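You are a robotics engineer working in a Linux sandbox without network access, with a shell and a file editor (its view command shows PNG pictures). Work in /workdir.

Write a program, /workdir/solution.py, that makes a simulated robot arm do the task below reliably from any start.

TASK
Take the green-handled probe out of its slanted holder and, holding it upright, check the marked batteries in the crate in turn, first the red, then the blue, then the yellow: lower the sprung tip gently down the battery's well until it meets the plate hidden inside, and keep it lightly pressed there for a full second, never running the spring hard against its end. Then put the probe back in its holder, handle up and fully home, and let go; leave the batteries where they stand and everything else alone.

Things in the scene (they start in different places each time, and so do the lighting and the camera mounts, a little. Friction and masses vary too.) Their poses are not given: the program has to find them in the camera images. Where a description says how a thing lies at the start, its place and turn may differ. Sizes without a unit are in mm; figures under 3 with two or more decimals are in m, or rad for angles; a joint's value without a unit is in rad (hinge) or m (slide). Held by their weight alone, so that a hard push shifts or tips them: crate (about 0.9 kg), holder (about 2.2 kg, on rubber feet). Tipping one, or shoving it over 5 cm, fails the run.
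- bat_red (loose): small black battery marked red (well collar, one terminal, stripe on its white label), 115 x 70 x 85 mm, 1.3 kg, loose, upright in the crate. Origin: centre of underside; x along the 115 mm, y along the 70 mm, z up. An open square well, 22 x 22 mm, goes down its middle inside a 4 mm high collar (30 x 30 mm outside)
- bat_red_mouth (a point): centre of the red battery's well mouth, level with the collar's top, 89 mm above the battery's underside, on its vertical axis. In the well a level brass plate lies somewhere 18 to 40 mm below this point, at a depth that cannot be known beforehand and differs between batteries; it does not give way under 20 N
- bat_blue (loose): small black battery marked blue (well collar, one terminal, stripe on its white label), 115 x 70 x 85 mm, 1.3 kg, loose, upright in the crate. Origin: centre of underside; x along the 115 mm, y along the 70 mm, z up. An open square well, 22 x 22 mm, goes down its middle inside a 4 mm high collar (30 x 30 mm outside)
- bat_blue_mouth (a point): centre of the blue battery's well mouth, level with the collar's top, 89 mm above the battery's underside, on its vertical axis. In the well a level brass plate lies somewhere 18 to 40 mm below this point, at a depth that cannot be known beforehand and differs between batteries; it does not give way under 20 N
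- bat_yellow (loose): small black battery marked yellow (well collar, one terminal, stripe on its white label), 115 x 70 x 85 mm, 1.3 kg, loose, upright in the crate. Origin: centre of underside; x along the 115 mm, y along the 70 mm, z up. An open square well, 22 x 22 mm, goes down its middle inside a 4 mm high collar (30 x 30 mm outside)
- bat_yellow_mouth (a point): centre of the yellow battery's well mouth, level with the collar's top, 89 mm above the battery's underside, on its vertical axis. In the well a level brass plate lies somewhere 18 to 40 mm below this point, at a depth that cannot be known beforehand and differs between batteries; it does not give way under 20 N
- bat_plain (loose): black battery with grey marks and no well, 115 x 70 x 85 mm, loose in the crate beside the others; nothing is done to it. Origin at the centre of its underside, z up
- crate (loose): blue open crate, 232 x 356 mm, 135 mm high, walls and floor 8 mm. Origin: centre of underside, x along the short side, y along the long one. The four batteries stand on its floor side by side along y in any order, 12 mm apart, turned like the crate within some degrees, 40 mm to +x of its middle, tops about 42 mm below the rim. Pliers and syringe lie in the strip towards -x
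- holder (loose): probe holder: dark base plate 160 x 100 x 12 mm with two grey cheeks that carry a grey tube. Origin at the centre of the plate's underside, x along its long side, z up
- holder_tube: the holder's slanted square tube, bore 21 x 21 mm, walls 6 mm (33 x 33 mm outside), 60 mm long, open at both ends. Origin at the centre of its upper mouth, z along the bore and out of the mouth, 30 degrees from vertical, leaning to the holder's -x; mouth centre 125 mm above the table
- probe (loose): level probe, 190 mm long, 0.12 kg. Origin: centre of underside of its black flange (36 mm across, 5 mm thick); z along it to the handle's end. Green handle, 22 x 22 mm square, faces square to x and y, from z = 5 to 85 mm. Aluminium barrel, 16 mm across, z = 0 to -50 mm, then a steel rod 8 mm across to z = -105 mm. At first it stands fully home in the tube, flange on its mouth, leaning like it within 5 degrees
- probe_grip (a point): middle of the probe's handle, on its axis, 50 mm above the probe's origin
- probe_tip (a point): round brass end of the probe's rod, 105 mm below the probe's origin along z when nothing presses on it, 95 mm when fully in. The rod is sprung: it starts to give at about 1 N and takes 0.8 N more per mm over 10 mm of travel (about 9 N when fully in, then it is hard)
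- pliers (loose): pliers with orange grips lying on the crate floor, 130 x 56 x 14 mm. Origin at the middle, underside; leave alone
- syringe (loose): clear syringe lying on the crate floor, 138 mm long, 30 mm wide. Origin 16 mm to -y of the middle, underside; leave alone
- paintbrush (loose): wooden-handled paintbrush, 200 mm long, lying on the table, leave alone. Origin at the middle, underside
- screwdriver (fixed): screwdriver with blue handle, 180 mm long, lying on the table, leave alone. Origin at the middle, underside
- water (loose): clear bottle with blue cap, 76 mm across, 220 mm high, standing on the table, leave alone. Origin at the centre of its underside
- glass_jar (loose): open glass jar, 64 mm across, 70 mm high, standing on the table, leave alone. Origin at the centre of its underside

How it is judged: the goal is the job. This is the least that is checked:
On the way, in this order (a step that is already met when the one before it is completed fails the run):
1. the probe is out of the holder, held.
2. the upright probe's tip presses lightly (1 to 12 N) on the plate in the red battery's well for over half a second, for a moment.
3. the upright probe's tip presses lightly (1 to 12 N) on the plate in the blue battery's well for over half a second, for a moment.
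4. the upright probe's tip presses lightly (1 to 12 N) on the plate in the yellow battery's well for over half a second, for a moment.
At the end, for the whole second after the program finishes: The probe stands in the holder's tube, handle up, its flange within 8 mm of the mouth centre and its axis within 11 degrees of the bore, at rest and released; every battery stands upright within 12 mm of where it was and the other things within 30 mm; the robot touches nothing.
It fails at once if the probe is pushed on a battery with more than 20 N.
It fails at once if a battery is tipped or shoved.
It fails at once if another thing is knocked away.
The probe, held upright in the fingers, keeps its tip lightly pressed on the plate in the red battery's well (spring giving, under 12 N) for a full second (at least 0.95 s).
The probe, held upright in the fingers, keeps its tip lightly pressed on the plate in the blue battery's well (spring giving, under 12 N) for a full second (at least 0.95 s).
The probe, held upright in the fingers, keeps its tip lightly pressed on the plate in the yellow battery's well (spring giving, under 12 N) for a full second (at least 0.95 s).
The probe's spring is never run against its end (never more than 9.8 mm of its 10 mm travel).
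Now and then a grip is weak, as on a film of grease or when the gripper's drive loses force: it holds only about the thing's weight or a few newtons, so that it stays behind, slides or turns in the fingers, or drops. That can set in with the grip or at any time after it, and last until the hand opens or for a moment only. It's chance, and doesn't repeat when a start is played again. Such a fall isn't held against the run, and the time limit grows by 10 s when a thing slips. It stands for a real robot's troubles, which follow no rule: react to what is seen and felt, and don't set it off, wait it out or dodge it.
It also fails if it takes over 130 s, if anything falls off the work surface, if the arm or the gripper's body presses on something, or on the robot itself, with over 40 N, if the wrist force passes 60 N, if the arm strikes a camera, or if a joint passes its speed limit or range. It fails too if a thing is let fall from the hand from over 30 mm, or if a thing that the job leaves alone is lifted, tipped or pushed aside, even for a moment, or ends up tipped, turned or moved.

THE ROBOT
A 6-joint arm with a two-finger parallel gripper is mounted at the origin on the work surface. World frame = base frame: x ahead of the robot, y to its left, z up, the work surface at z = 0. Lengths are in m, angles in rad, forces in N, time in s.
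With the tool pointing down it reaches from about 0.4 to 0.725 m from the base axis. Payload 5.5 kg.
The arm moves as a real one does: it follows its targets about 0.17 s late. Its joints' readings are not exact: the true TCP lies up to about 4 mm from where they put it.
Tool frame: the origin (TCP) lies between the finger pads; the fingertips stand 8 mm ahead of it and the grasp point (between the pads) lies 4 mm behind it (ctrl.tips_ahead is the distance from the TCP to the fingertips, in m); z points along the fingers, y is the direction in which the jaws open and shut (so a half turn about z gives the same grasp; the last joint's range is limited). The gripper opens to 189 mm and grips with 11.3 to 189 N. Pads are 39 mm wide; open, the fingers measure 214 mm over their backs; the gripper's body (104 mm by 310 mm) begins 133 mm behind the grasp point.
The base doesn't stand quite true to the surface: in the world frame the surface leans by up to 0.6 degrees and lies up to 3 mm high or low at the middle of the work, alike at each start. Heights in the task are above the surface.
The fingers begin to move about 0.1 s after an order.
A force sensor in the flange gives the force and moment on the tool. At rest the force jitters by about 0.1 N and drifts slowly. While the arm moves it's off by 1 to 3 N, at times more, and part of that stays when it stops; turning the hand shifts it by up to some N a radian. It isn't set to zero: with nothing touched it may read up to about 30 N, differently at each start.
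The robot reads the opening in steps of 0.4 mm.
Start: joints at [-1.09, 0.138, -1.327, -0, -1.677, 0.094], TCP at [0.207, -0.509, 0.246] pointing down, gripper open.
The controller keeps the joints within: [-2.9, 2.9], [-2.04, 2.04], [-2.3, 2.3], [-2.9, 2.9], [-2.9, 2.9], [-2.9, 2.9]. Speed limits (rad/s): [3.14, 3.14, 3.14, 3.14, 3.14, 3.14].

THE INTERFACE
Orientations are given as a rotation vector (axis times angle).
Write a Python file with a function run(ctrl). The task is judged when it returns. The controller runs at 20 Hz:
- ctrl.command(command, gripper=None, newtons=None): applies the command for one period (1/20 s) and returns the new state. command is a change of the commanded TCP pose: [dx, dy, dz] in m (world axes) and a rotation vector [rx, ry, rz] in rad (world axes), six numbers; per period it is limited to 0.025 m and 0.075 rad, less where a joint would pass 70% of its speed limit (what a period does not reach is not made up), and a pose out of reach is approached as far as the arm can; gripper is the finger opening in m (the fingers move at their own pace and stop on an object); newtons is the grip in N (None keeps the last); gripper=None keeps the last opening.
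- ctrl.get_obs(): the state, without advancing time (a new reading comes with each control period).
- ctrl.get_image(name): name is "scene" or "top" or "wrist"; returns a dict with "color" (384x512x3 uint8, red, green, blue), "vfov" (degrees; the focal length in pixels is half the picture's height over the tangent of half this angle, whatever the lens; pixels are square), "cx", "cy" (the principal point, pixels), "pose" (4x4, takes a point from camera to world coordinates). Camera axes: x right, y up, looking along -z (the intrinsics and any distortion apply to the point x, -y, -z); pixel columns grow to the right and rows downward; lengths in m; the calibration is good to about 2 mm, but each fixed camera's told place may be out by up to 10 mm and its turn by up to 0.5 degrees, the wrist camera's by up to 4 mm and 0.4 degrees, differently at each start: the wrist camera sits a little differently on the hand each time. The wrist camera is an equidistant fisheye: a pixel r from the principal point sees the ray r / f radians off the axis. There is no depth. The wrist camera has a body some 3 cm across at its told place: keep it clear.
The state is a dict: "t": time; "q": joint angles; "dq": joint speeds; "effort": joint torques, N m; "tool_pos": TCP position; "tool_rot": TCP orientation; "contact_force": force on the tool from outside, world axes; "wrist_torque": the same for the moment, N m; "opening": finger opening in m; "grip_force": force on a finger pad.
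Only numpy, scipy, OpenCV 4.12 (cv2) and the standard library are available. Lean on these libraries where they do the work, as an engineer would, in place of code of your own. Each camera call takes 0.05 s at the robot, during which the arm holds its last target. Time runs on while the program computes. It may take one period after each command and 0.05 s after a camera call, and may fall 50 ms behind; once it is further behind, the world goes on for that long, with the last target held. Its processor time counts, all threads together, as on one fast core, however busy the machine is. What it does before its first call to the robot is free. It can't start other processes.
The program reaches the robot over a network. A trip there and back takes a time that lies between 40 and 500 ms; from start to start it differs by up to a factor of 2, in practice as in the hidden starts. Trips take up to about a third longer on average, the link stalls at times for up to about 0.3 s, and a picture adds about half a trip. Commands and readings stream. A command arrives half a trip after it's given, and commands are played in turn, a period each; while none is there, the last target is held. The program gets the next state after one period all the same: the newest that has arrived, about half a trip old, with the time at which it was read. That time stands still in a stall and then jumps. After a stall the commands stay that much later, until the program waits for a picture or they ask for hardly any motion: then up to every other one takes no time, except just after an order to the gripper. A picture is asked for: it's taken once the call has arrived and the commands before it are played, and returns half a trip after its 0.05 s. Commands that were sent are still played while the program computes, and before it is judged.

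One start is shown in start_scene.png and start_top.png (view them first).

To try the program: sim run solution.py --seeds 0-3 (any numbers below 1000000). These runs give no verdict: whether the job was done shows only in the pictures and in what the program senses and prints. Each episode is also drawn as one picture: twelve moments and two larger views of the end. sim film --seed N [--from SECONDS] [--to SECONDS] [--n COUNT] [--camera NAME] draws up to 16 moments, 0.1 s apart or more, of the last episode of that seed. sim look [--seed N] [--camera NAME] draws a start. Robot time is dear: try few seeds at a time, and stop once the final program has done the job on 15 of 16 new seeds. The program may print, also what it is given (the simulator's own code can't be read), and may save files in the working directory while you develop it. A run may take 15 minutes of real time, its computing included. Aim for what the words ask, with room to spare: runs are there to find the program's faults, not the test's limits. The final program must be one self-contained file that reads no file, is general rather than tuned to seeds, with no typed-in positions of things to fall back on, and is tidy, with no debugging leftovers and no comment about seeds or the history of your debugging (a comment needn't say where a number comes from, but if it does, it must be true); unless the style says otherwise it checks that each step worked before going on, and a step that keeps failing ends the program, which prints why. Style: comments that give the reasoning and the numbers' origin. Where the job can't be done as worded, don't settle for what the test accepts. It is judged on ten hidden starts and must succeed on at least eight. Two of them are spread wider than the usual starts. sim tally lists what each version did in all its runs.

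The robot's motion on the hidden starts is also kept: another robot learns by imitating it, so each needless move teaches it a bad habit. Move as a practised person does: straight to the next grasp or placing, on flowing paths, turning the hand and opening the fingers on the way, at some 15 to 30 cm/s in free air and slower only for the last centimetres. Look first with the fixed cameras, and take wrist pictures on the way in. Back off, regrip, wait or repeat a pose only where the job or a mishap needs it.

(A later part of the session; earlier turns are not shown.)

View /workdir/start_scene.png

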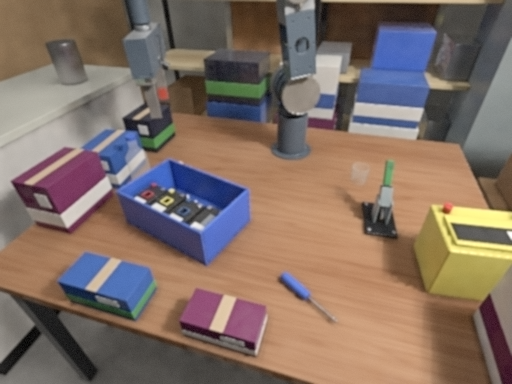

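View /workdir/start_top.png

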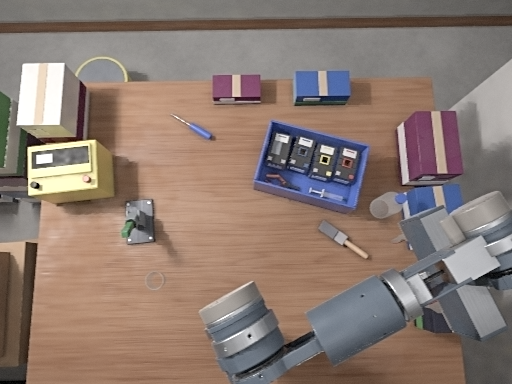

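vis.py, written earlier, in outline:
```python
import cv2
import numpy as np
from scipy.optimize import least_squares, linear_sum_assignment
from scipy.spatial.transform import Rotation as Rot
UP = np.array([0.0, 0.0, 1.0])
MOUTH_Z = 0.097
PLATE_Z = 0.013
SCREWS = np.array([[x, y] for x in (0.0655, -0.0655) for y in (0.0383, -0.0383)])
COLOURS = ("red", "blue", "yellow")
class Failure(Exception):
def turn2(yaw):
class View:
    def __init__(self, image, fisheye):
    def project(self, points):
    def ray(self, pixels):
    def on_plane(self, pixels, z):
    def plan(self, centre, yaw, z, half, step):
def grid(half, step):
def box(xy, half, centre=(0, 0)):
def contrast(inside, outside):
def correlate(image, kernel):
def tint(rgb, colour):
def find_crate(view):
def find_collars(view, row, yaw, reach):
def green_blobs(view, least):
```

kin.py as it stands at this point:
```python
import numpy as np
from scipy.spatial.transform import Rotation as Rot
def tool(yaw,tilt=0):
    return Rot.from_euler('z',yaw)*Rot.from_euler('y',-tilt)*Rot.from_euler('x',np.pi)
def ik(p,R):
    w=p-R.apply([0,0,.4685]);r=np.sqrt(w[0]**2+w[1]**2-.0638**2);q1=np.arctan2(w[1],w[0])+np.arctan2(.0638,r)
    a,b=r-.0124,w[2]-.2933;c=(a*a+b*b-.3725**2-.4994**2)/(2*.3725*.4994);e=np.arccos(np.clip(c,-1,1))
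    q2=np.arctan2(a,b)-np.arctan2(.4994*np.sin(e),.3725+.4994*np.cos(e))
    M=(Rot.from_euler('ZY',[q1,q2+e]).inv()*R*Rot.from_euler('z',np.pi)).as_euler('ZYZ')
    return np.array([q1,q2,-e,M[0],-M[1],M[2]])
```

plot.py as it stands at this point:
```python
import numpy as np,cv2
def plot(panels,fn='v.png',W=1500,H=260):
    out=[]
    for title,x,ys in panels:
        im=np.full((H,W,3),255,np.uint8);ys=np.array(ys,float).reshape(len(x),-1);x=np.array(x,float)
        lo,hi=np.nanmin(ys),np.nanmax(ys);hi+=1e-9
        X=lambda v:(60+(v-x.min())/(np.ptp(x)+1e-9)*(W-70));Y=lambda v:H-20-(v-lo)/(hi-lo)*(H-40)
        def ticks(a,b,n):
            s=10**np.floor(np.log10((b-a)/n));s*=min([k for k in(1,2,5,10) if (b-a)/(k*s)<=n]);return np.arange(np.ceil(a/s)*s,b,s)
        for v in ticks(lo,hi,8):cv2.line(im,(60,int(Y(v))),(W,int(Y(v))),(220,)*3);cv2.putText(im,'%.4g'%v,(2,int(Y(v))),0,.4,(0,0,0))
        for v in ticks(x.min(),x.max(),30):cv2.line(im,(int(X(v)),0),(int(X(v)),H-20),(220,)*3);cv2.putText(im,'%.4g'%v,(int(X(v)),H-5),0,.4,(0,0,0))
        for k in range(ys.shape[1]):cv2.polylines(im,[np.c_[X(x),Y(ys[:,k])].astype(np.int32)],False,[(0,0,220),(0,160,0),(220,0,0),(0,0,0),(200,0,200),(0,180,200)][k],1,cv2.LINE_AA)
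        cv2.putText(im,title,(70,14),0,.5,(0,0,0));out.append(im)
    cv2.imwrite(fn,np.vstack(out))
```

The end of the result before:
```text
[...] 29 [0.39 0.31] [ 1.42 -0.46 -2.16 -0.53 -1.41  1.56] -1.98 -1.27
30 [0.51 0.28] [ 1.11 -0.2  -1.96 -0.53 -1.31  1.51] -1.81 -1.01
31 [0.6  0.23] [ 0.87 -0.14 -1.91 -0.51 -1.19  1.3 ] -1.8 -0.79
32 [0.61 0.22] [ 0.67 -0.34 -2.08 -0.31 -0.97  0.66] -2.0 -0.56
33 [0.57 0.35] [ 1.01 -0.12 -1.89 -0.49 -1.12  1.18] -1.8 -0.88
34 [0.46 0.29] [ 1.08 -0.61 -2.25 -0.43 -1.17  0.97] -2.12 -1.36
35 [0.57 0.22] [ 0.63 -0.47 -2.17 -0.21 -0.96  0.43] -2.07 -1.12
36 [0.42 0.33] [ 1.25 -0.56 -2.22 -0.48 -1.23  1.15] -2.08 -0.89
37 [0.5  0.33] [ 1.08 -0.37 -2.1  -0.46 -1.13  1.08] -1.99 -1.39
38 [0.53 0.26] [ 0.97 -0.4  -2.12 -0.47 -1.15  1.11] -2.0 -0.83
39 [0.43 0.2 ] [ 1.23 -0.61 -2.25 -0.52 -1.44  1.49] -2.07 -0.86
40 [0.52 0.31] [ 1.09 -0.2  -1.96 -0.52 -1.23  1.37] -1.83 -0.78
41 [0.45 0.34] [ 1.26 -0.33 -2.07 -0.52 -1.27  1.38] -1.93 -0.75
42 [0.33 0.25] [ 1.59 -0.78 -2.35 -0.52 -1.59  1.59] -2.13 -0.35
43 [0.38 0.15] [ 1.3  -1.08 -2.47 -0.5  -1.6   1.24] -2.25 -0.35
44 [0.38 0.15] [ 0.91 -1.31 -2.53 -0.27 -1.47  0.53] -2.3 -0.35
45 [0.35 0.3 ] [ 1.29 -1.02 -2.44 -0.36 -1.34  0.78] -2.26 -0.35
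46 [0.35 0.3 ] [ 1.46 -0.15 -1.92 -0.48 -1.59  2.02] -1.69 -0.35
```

```bash
cd /workdir; cat > t6.py <<'E'
from vis import *
from kin import tool
import pickle
np.set_printoptions(precision=4,suppress=True,linewidth=200)
L,I=pickle.load(open('d/ex1.pkl','rb'))
C=np.array([[x,y,z] for x in(-.009,.009) for y in(-.009,.009) for z in(.005,.083)])
ang=np.linspace(0,2*np.pi,48,endpoint=False);D=np.c_[np.cos(ang),np.sin(ang)]
obs=[]
for i in (5,8,9):
    v=View(I[i],True);t=cv2.resize(tint(v.rgb,'green'),None,fx=4,fy=4)
    n,lab,st,c=cv2.connectedComponentsWithStats((t>.06).astype('u1'));m=np.isin(lab,[k for k in range(1,n) if st[k,4]>800 and abs(c[k,0]/4-264)<25])
    p=(np.argwhere(m)[:,::-1]-1.5)/4;obs.append((v,(p@D.T).max(0)))
    cv2.imwrite(f'g{i}.png',np.clip(t[400:1150,800:1300]*500+50,0,255))
R0=Rot.from_euler('z',np.radians(9.3))*Rot.from_euler('y',np.radians(-30))
def res(x,ob):
    R=R0*Rot.from_rotvec(x[3:6]);P=R.apply(C)+x[:3];r=[]
    for v,s in ob:
        rad=.002*v.focal/np.linalg.norm(P-v.pose[:3,3],axis=1)
        r.append((v.project(P)@D.T+rad[:,None]).max(0)-s)
    return np.concatenate(r)
for ob,c in [(obs,(.4325,.327))]+[([o],c) for o,c in zip(obs,[(.4298,.3278),(.4303,.3267),(.4328,.3269)])]:
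    s=least_squares(lambda x:np.r_[res(x,ob),(x[2]-.1235)*(1e4 if len(ob)==1 else 0)],[.42,.325,.125,0,0,0],x_scale=[1]*3+[20]*3);print(s.x[:3],np.degrees(s.x[3:]),s.fun.std(),(s.x[:2]-c)@turn2(np.radians(9.3)))
cv2.imwrite('v.png',np.hstack([cv2.imread(f'g{i}.png') for i in (5,8,9)]))
E
python3 t6.py; rm g?.png
```

View /workdir/v.png

```text
[0.4139 0.3231 0.1181] [ 0.4664 -3.0673  0.1393] 0.9369114367277868 [-0.019  -0.0009]
[0.4122 0.3233 0.1235] [ 0.4436 -3.1993  1.3671] 0.8817248866293224 [-0.0181 -0.0016]
[0.4121 0.3227 0.1235] [ 0.4638 -1.5683 -0.5662] 0.7764904397936722 [-0.0186 -0.0011]
[0.4135 0.3228 0.1235] [ 0.3119 -0.7753  0.665 ] 0.705882454221079 [-0.0197 -0.0009]
[ WARN:0@0.442] global loadsave.cpp:1063 imwrite_ Unsupported depth image for selected encoder is fallbacked to CV_8U.
```

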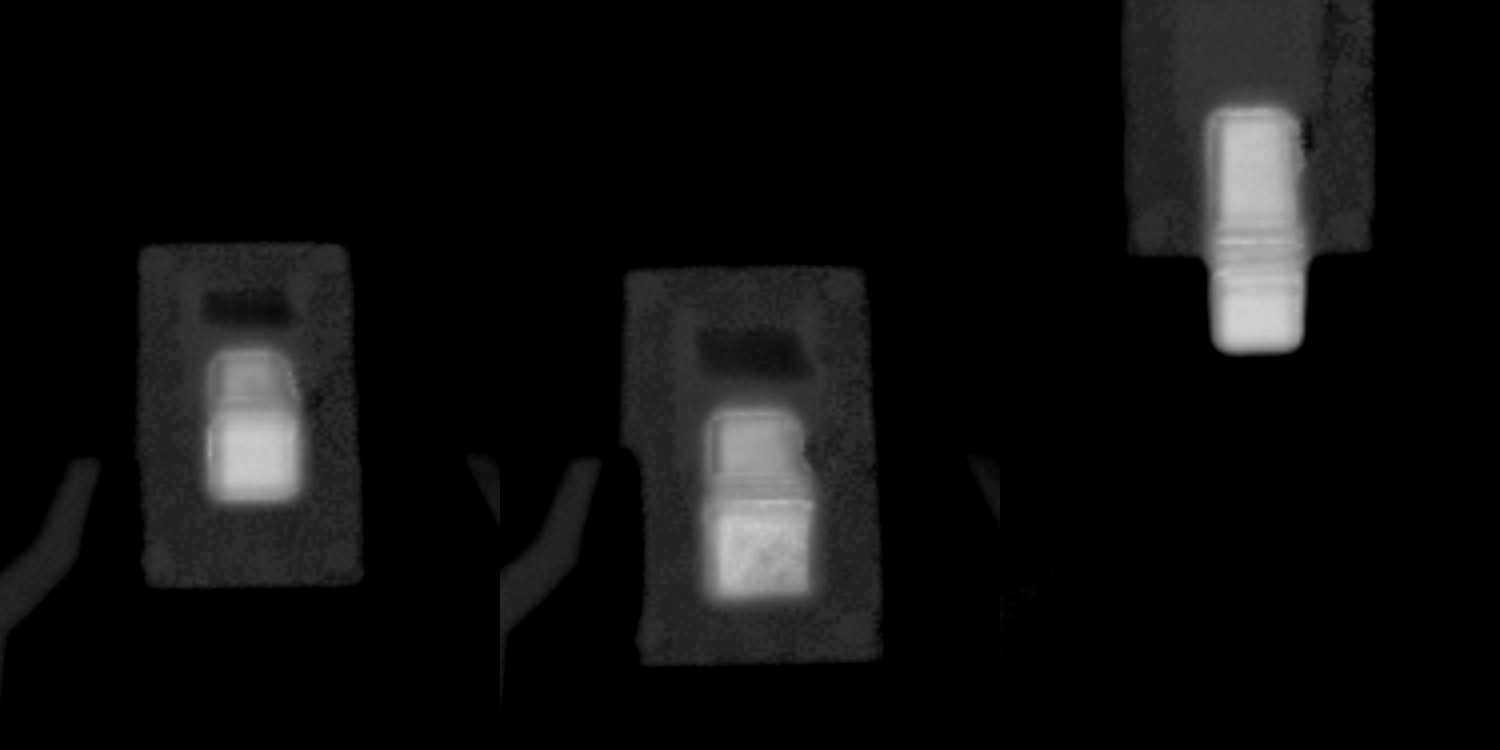

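```bash
cd /workdir; sed -i 's/g=np.array(\[.4425,.323,0\]).*/g=np.array([.412,.3243,.124])-z*.03/; s/\.589,-\.188/.585,-.1865/g' ex2.py; sim run ex2.py --seeds 0; python3 -c "
import pickle,cv2,numpy as np
from plot import plot
L,I=pickle.load(open('d/ex2.pkl','rb'))
up=lambda a,k:cv2.resize(a[...,::-1],None,fx=k,fy=k,interpolation=cv2.INTER_CUBIC)
A=[up(I[i]['color'][150:310,215:320],4) for i in [2,3,4,6,8,9,10,13]]
cv2.imwrite('v2.png',np.vstack([np.hstack(A[:4]),np.hstack(A[4:])]))
g=lambda k:np.array([l[k] for l in L]);t=g('t')
plot([('F',t,g('contact_force')-L[0]['contact_force']),('pos',t,g('tool_pos')),('open',t,g('opening')),('gf',t,g('grip_force'))])
"
```

View /workdir/v.png

View /workdir/v2.png

```text
seed 0: ran (66.88 s)
  peaks (forces smoothed over 0.04 s; joint_speed as a share of its limit): {'wrist_N': 10.54, 'joint_speed': 0.31}
  printed:
    0 0.325 [-1.09  0.14 -1.33  0.   -1.68  0.09] [-0.  0. -0.]
    1 5.7417 [ 1.35 -0.57 -2.04 -0.49 -1.48  1.18] [ 0.  -0.1  0.4]
    2 8.6417 [ 1.18 -0.47 -2.24 -0.49 -1.13  1.17] [-0.1 -0.1  0.4]
    3 10.6333 [ 1.18 -0.47 -2.24 -0.49 -1.13  1.17] [ 0.  -0.1  0.4]
    4 13.925 [ 1.37 -0.59 -2.08 -0.49 -1.47  1.22] [-0.  -0.1  0.3]
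    5 14.3833 [ 1.37 -0.59 -2.08 -0.49 -1.47  1.22] [ 0.  -0.2  0.4]
    6 18.275 [-0.22  0.33 -1.05  0.   -1.76 -0.03] [0.3 0.6 0.4]
    7 18.8 [-0.22  0.33 -1.05  0.   -1.76 -0.03] [ 0.1 -0.1  0.4]
    8 20.6667 [-0.23  0.31 -1.17 -0.   -1.66 -0.03] [-0.  -0.4  0.5]
    touch 25.775 [ 0.5850843  -0.18659868  0.20710832] [-0.34672029  0.61619561  3.04163784]
    9 27.7833 [-0.22  0.31 -1.21 -0.   -1.62 -0.03] [ 0.1 -0.1  0.5]
    10 32.1333 [ 0.26  0.24 -1.41 -0.   -1.49  0.26] [0.2 0.  0.9]
    touch 35.9833 [0.58005278 0.09996091 0.13308723] [-0.27577752 -0.26695191  3.06665784]
    11 41.0 [ 0.37 -0.24 -1.89 -0.   -1.49  0.37] [ 0.1 -0.1  0.7]
    touch 44.8 [0.40013379 0.09975137 0.13323392] [-0.35475636 -0.78227387  3.19048905]
    12 49.875 [-0.07 -0.25 -1.9   0.   -1.49 -0.07] [ 0.3 -0.2  1. ]
    touch 53.2667 [ 0.40004845 -0.08021945  0.13494376] [-0.15965361  0.18865867  3.04459743]
    13 58.2167 [ 1.37 -0.59 -2.08 -0.49 -1.47  1.22] [-0.2  0.2  0.5]
    14 65.4417 [ 1.32 -0.58 -2.13 -0.49 -1.38  1.2 ] [ 0.8 -0.1 -0.4]
seed 0 drawn, picture: /workdir/pics/film_4_0.png
1 run
```

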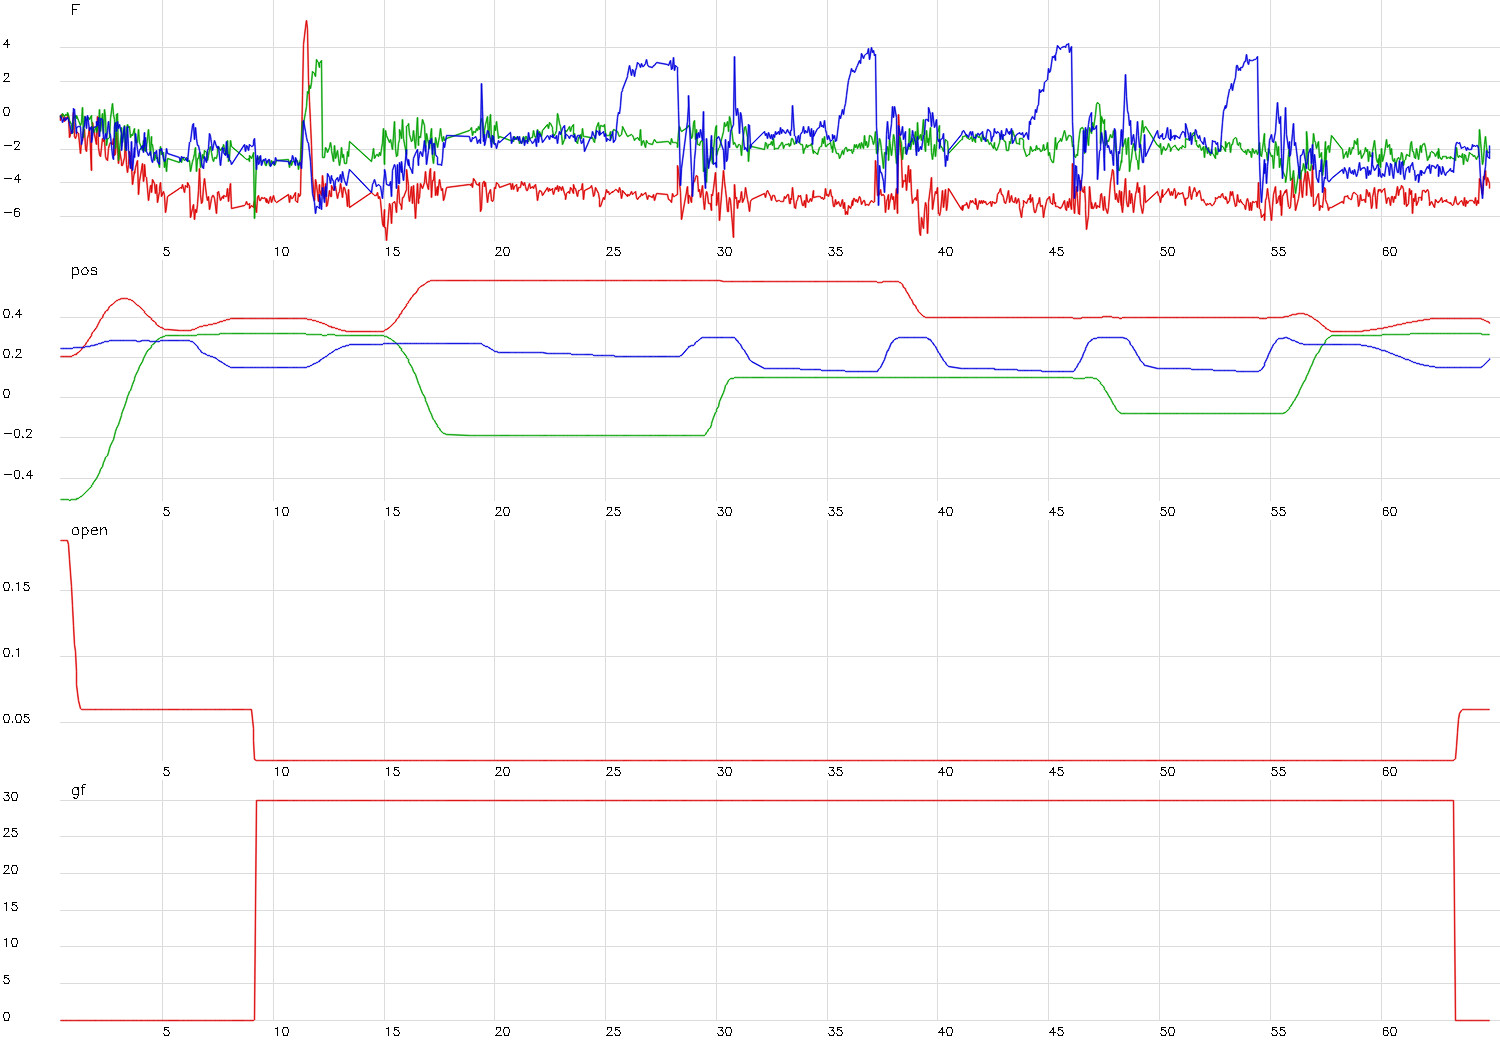

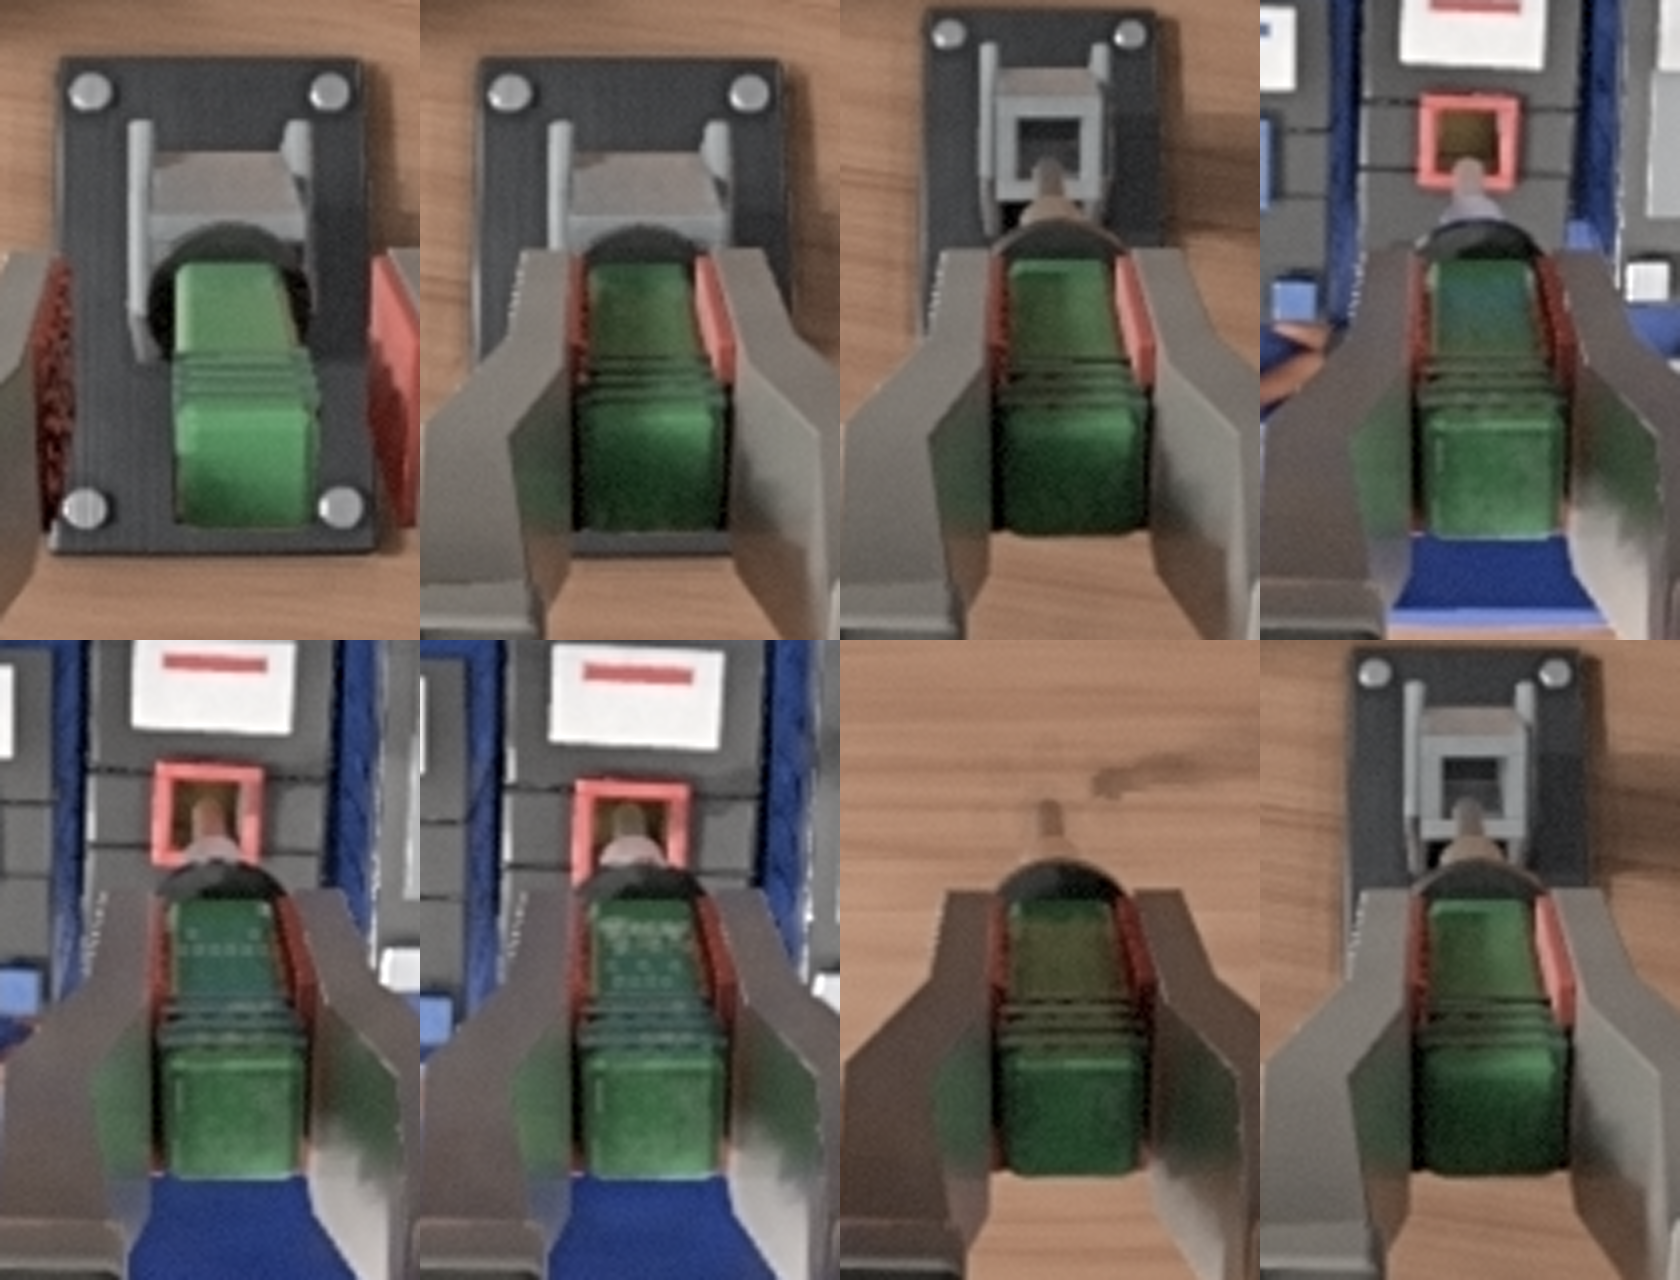

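```bash
cd /workdir; cat > t7.py <<'E'
from vis import *
from kin import tool
import pickle,time
np.set_printoptions(precision=4,suppress=True,linewidth=200)
L,I=pickle.load(open('d/ex2.pkl','rb'));L1,I1=pickle.load(open('d/ex1.pkl','rb'))
R=tool(np.radians(9.3),np.radians(30));g=np.array([.412,.3243,.124])-R.apply([0,0,.03])
for l in L:
    if 10.8<l['t']<12.8:print(round(l['t'],2),(R.inv().apply(l['tool_pos']-g)*1e3).round(1),np.degrees((R.inv()*Rot.from_rotvec(l['tool_rot'])).as_rotvec()).round(2),R.inv().apply(l['contact_force']-I[3]['obs']['contact_force']).round(1))
def sample(v,uv):return cv2.remap(v.rgb,uv.astype('f4'),None,cv2.INTER_CUBIC)
def edges(v,uv,n,reach,mat):
    s=np.arange(-reach-2,reach+2.01,.25);rgb=sample(v,uv[:,None]+n[:,None]*s[:,None]);t=mat(rgb)
    step=np.clip(t[:,:-16]-t[:,16:],0,.3);gr=np.linalg.norm(rgb[:,10:-6]-rgb[:,6:-10],axis=-1)
    r=step*gr;k=r.argmax(1);i=np.arange(len(k));return s[8:-8][k],step[i,k]>.08
def rect(v,x,half,mat):
    u=np.linspace(-.9,.9,25)[:,None];P=[];N=[]
    for n in np.array([[1,0],[-1,0],[0,1],[0,-1]]):P.append((n+u*n[::-1])*half);N.append(n+0*u)
    P=np.vstack(P);N=np.vstack(N);pr=lambda x,P:v.project(np.c_[P@turn2(x[3]).T,0*P[:,0]]+x[:3])
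    for reach in(14,5,2):
        uv=pr(x,P);t=pr(x,P+N[:,::-1]*[-1e-3,1e-3])-uv;n=t[:,::-1]*[-1,1];n/=np.linalg.norm(n,axis=1)[:,None];n*=np.sign(((pr(x,P+N*1e-3)-uv)*n).sum(1))[:,None]
        d,ok=edges(v,uv,n,reach,mat);s=least_squares(lambda x:(((pr(x,P)-uv)*n).sum(1)-d)[ok],x,loss='cauchy',f_scale=reach/5,x_scale=[1,1,1,10]);x=s.x
    return x,(abs(s.fun)<1).sum(),np.median(abs(s.fun))
for im in [I1[4],I1[5],I1[8],I1[9],I[1],I[2],I[4],I[13],I[14]]:
    print('plate',*rect(View(im,True),np.array([.438,.323,.012,.14]),np.array([.08,.05]),lambda c:-tint(c,'wood')))
for im in [I1[2],I1[3],I1[10],I[6],I[8],I[9]]:
    v=View(im,True);x,a,b=rect(v,np.array([.54,-.21,.135,-.2]),np.array([.116,.178]),lambda c:tint(c,'blue'));print('rim',x,a,b)
E
python3 t7.py
```

```text
10.82 [ 0.2  0.1 -0.4] [0.01 0.05 0.  ] [-0.2  0.1  0.2]
10.88 [ 0.2  0.1 -0.4] [0.01 0.05 0.  ] [ 0.  -0.2 -0.1]
11.0 [ 0.2  0.1 -0.4] [0.01 0.05 0.  ] [ 0.  -0.1  0.6]
11.03 [ 0.2  0.1 -0.3] [0.01 0.05 0.  ] [-0.1 -0.3 -0. ]
11.07 [ 0.2  0.1 -0.4] [0.01 0.05 0.  ] [-0.4 -0.3  0.2]
11.13 [ 0.2  0.1 -0.4] [0.01 0.05 0.  ] [-0.1  0.3  0.5]
11.18 [ 0.2  0.1 -0.4] [0.01 0.05 0.  ] [-0.1 -0.1  0.3]
11.23 [ 0.2  0.1 -0.4] [0.01 0.05 0.  ] [ 0.  -0.3  0.4]
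11.28 [ 0.1  0.5 -0.4] [-0.04  0.03 -0.  ] [ 2.5 -1.2  2.2]
11.32 [-0.2  1.1 -0.8] [-0.11  0.01 -0.02] [ 5.7 -1.5  2.8]
11.38 [-0.3  1.8 -1.7] [-0.19  0.03 -0.06] [ 9.2 -0.9  2.8]
11.45 [-1.   2.8 -3.4] [-0.29  0.01 -0.13] [ 9.8 -1.4  3.9]
11.5 [-1.6  3.5 -4.7] [-0.37 -0.02 -0.19] [10.  -1.7  4.5]
11.55 [-1.9  4.  -6.5] [-0.42 -0.03 -0.24] [ 9.6 -2.6  4.5]
11.6 [-1.9  4.  -8.8] [-0.43 -0.01 -0.28] [ 6.9 -3.   3. ]
11.65 [ -1.8   4.  -11.3] [-0.44  0.   -0.32] [ 5.6 -3.7  2.9]
11.68 [ -1.8   4.  -13.1] [-0.45  0.01 -0.35] [ 4.3 -3.7  2.8]
11.72 [ -1.7   4.1 -15.4] [-0.46  0.02 -0.39] [ 2.7 -4.3  3. ]
11.78 [ -1.7   4.1 -18.4] [-0.47  0.04 -0.44] [ 0.8 -5.2  2.9]
11.85 [ -1.5   4.1 -23.2] [-0.49  0.07 -0.46] [-0.8 -5.3  2.7]
11.89 [ -1.4   4.1 -26. ] [-0.5   0.08 -0.47] [-0.  -5.   3.9]
11.94 [ -1.2   4.1 -29.5] [-0.5   0.1  -0.48] [ 0.1 -6.   3.4]
11.99 [ -1.    4.1 -33.1] [-0.51  0.12 -0.49] [-0.4 -6.   3.2]
12.04 [ -0.9   4.1 -36.8] [-0.52  0.14 -0.49] [-0.9 -6.   3. ]
12.07 [ -0.8   4.1 -38.7] [-0.52  0.15 -0.49] [-0.1 -5.5  3.5]
12.11 [ -0.7   4.1 -41.9] [-0.52  0.16 -0.49] [ 0.1 -5.8  2.6]
12.16 [ -0.6   4.1 -45.8] [-0.53  0.17 -0.49] [-0.6 -6.   3.3]
12.24 [ -0.6   4.7 -52.5] [-0.61  0.16 -0.46] [ 0.2 -0.2  2.2]
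12.3 [ -0.9   4.6 -57.8] [-0.6   0.09 -0.36] [-1.3 -0.4  2.3]
12.35 [ -0.7   3.8 -62.6] [-0.49  0.07 -0.28] [-0.2 -0.8  2. ]
12.36 [ -0.6   3.7 -63.4] [-0.47  0.07 -0.27] [-0.2 -0.8  2.3]
12.4 [ -0.4   3.  -67.4] [-0.38  0.08 -0.21] [-1.5 -1.   1.9]
12.45 [ -0.1   2.3 -72.2] [-0.29  0.08 -0.16] [-0.8 -0.8  0.7]
12.54 [  0.2   1.4 -80.4] [-0.17  0.08 -0.1 ] [-0.1 -0.9  1.3]
12.59 [  0.2   1.  -84.7] [-0.13  0.08 -0.08] [-0.6 -1.3  1.5]
12.64 [  0.3   0.7 -88.9] [-0.09  0.08 -0.06] [-0.4 -0.9  1.1]
12.65 [  0.3   0.7 -89.6] [-0.09  0.07 -0.06] [ 0.1 -0.7  1.5]
12.7 [  0.2   0.5 -93.5] [-0.06  0.07 -0.05] [-0.3 -0.1  1.5]
12.78 [  0.1   0.3 -99.2] [-0.03  0.05 -0.03] [-0.3 -1.   2.1]
plate [0.4305 0.3263 0.0058 0.154 ] 76 0.29684387209312046
plate [0.4305 0.3266 0.0057 0.1522] 84 0.17292951368425194
plate [0.4307 0.3267 0.0063 0.1624] 75 0.335899179289478
plate [0.433  0.327  0.007  0.1584] 71 0.29642183599275906
plate [0.4312 0.3256 0.0044 0.1612] 74 0.30964173452599064
plate [0.4314 0.3257 0.0046 0.1616] 76 0.14586010328436194
plate [ 0.4374  0.3273 -0.0101  0.1622] 54 0.4415038894749518
plate [ 0.4361  0.3268 -0.0074  0.151 ] 59 0.3582996289191722
plate [0.4309 0.3263 0.0051 0.1602] 80 0.18801109580496517
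rim [ 0.5342 -0.2201  0.1256 -0.2163] 67 0.2774633158979024
rim [ 0.5255 -0.2184  0.1253 -0.214 ] 56 0.3949778553836746
rim [ 0.5251 -0.2167  0.1205 -0.215 ] 70 0.2428041476120551
rim [ 0.5319 -0.2203  0.1262 -0.2162] 52 0.2393148030170607
rim [ 0.5323 -0.2167  0.1251 -0.2152] 61 0.24092906083190876
rim [ 0.5253 -0.2183  0.1326 -0.216 ] 42 0.27948887144247275
```

```bash
cd /workdir; cat >> kin.py <<'E'
from scipy.optimize import least_squares
def fk(q):
    p=np.array([0,0,.2933]);R=np.eye(3)
    for ax,a,l in zip([(0,0,1),(0,1,0),(0,-1,0),(0,0,1),(0,-1,0),(0,0,1)],q,[(0,.0124,0),(0,0,.3725),(0,0,.4994),(0,-.0638,0),(0,0,0),(0,0,.4685)]):
        R=R@Rot.from_rotvec(np.array(ax)*a).as_matrix();p=p+R@l
    return p,Rot.from_matrix(R)*Rot.from_euler('z',np.pi)
def nik(p,R,q0):
    def r(q):a,b=fk(q);return np.r_[a-p,(b*R.inv()).as_rotvec()]
    return least_squares(r,q0,method='lm').x
E
cat > t8.py <<'E'
from kin import *
from plot import plot
import pickle
L,I=pickle.load(open('d/ex2.pkl','rb'))
print(fk(L[50]['q'])[0]-L[50]['tool_pos'])
P=[]
for a,b in[(6.,14),(57.5,66)]:
    S=[l for l in L if a<l['t']<b];t=np.array([l['t'] for l in S]);q=np.array([l['q'] for l in S]);qc=np.array([nik(l['cp'],Rot.from_rotvec(l['cr']),l['q']) for l in S])
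    R=tool(np.radians(9.3),np.radians(30));g=np.array([.412,.3243,.124])-R.apply([0,0,.03])
    e=np.array([R.inv().apply(l['tool_pos']+Rot.from_rotvec(l['tool_rot']).apply([0,0,.06])-g) for l in S])*1e3
    P+=[('dq',t,[l['dq'] for l in S]),('qc-q',t,qc-q),('lat',t,np.clip(e[:,:2],-6,6))]
plot(P,H=220)
E
python3 t8.py
cat >> t7.py <<'E'
out=[]
for im in [I1[3],I1[10],I[6],I[8]]:
    v=View(im,True);a,xy=v.plan(np.array([.53,-.219]),-.215,.128,(.14,.2),.0006);a=a[::-1,::-1,::-1].astype('u1').copy();h,w=a.shape[:2]
    for dx in(-1,1):
        for k in np.linspace(-1,1,15):cv2.circle(a,(int(w/2+dx*178/.6),int(h/2+k*116/.6)),1,(0,255,0));cv2.circle(a,(int(w/2+k*178/.6),int(h/2+dx*116/.6)),1,(0,255,0))
    out.append(a)
cv2.imwrite('v2.png',np.vstack([np.hstack(out[:2]),np.hstack(out[2:])]))
E
python3 t7.py >/dev/null
```

View /workdir/v.png

View /workdir/v2.png

```text
[ 3.08615653e-05 -2.89926603e-05  6.71753731e-05]
```

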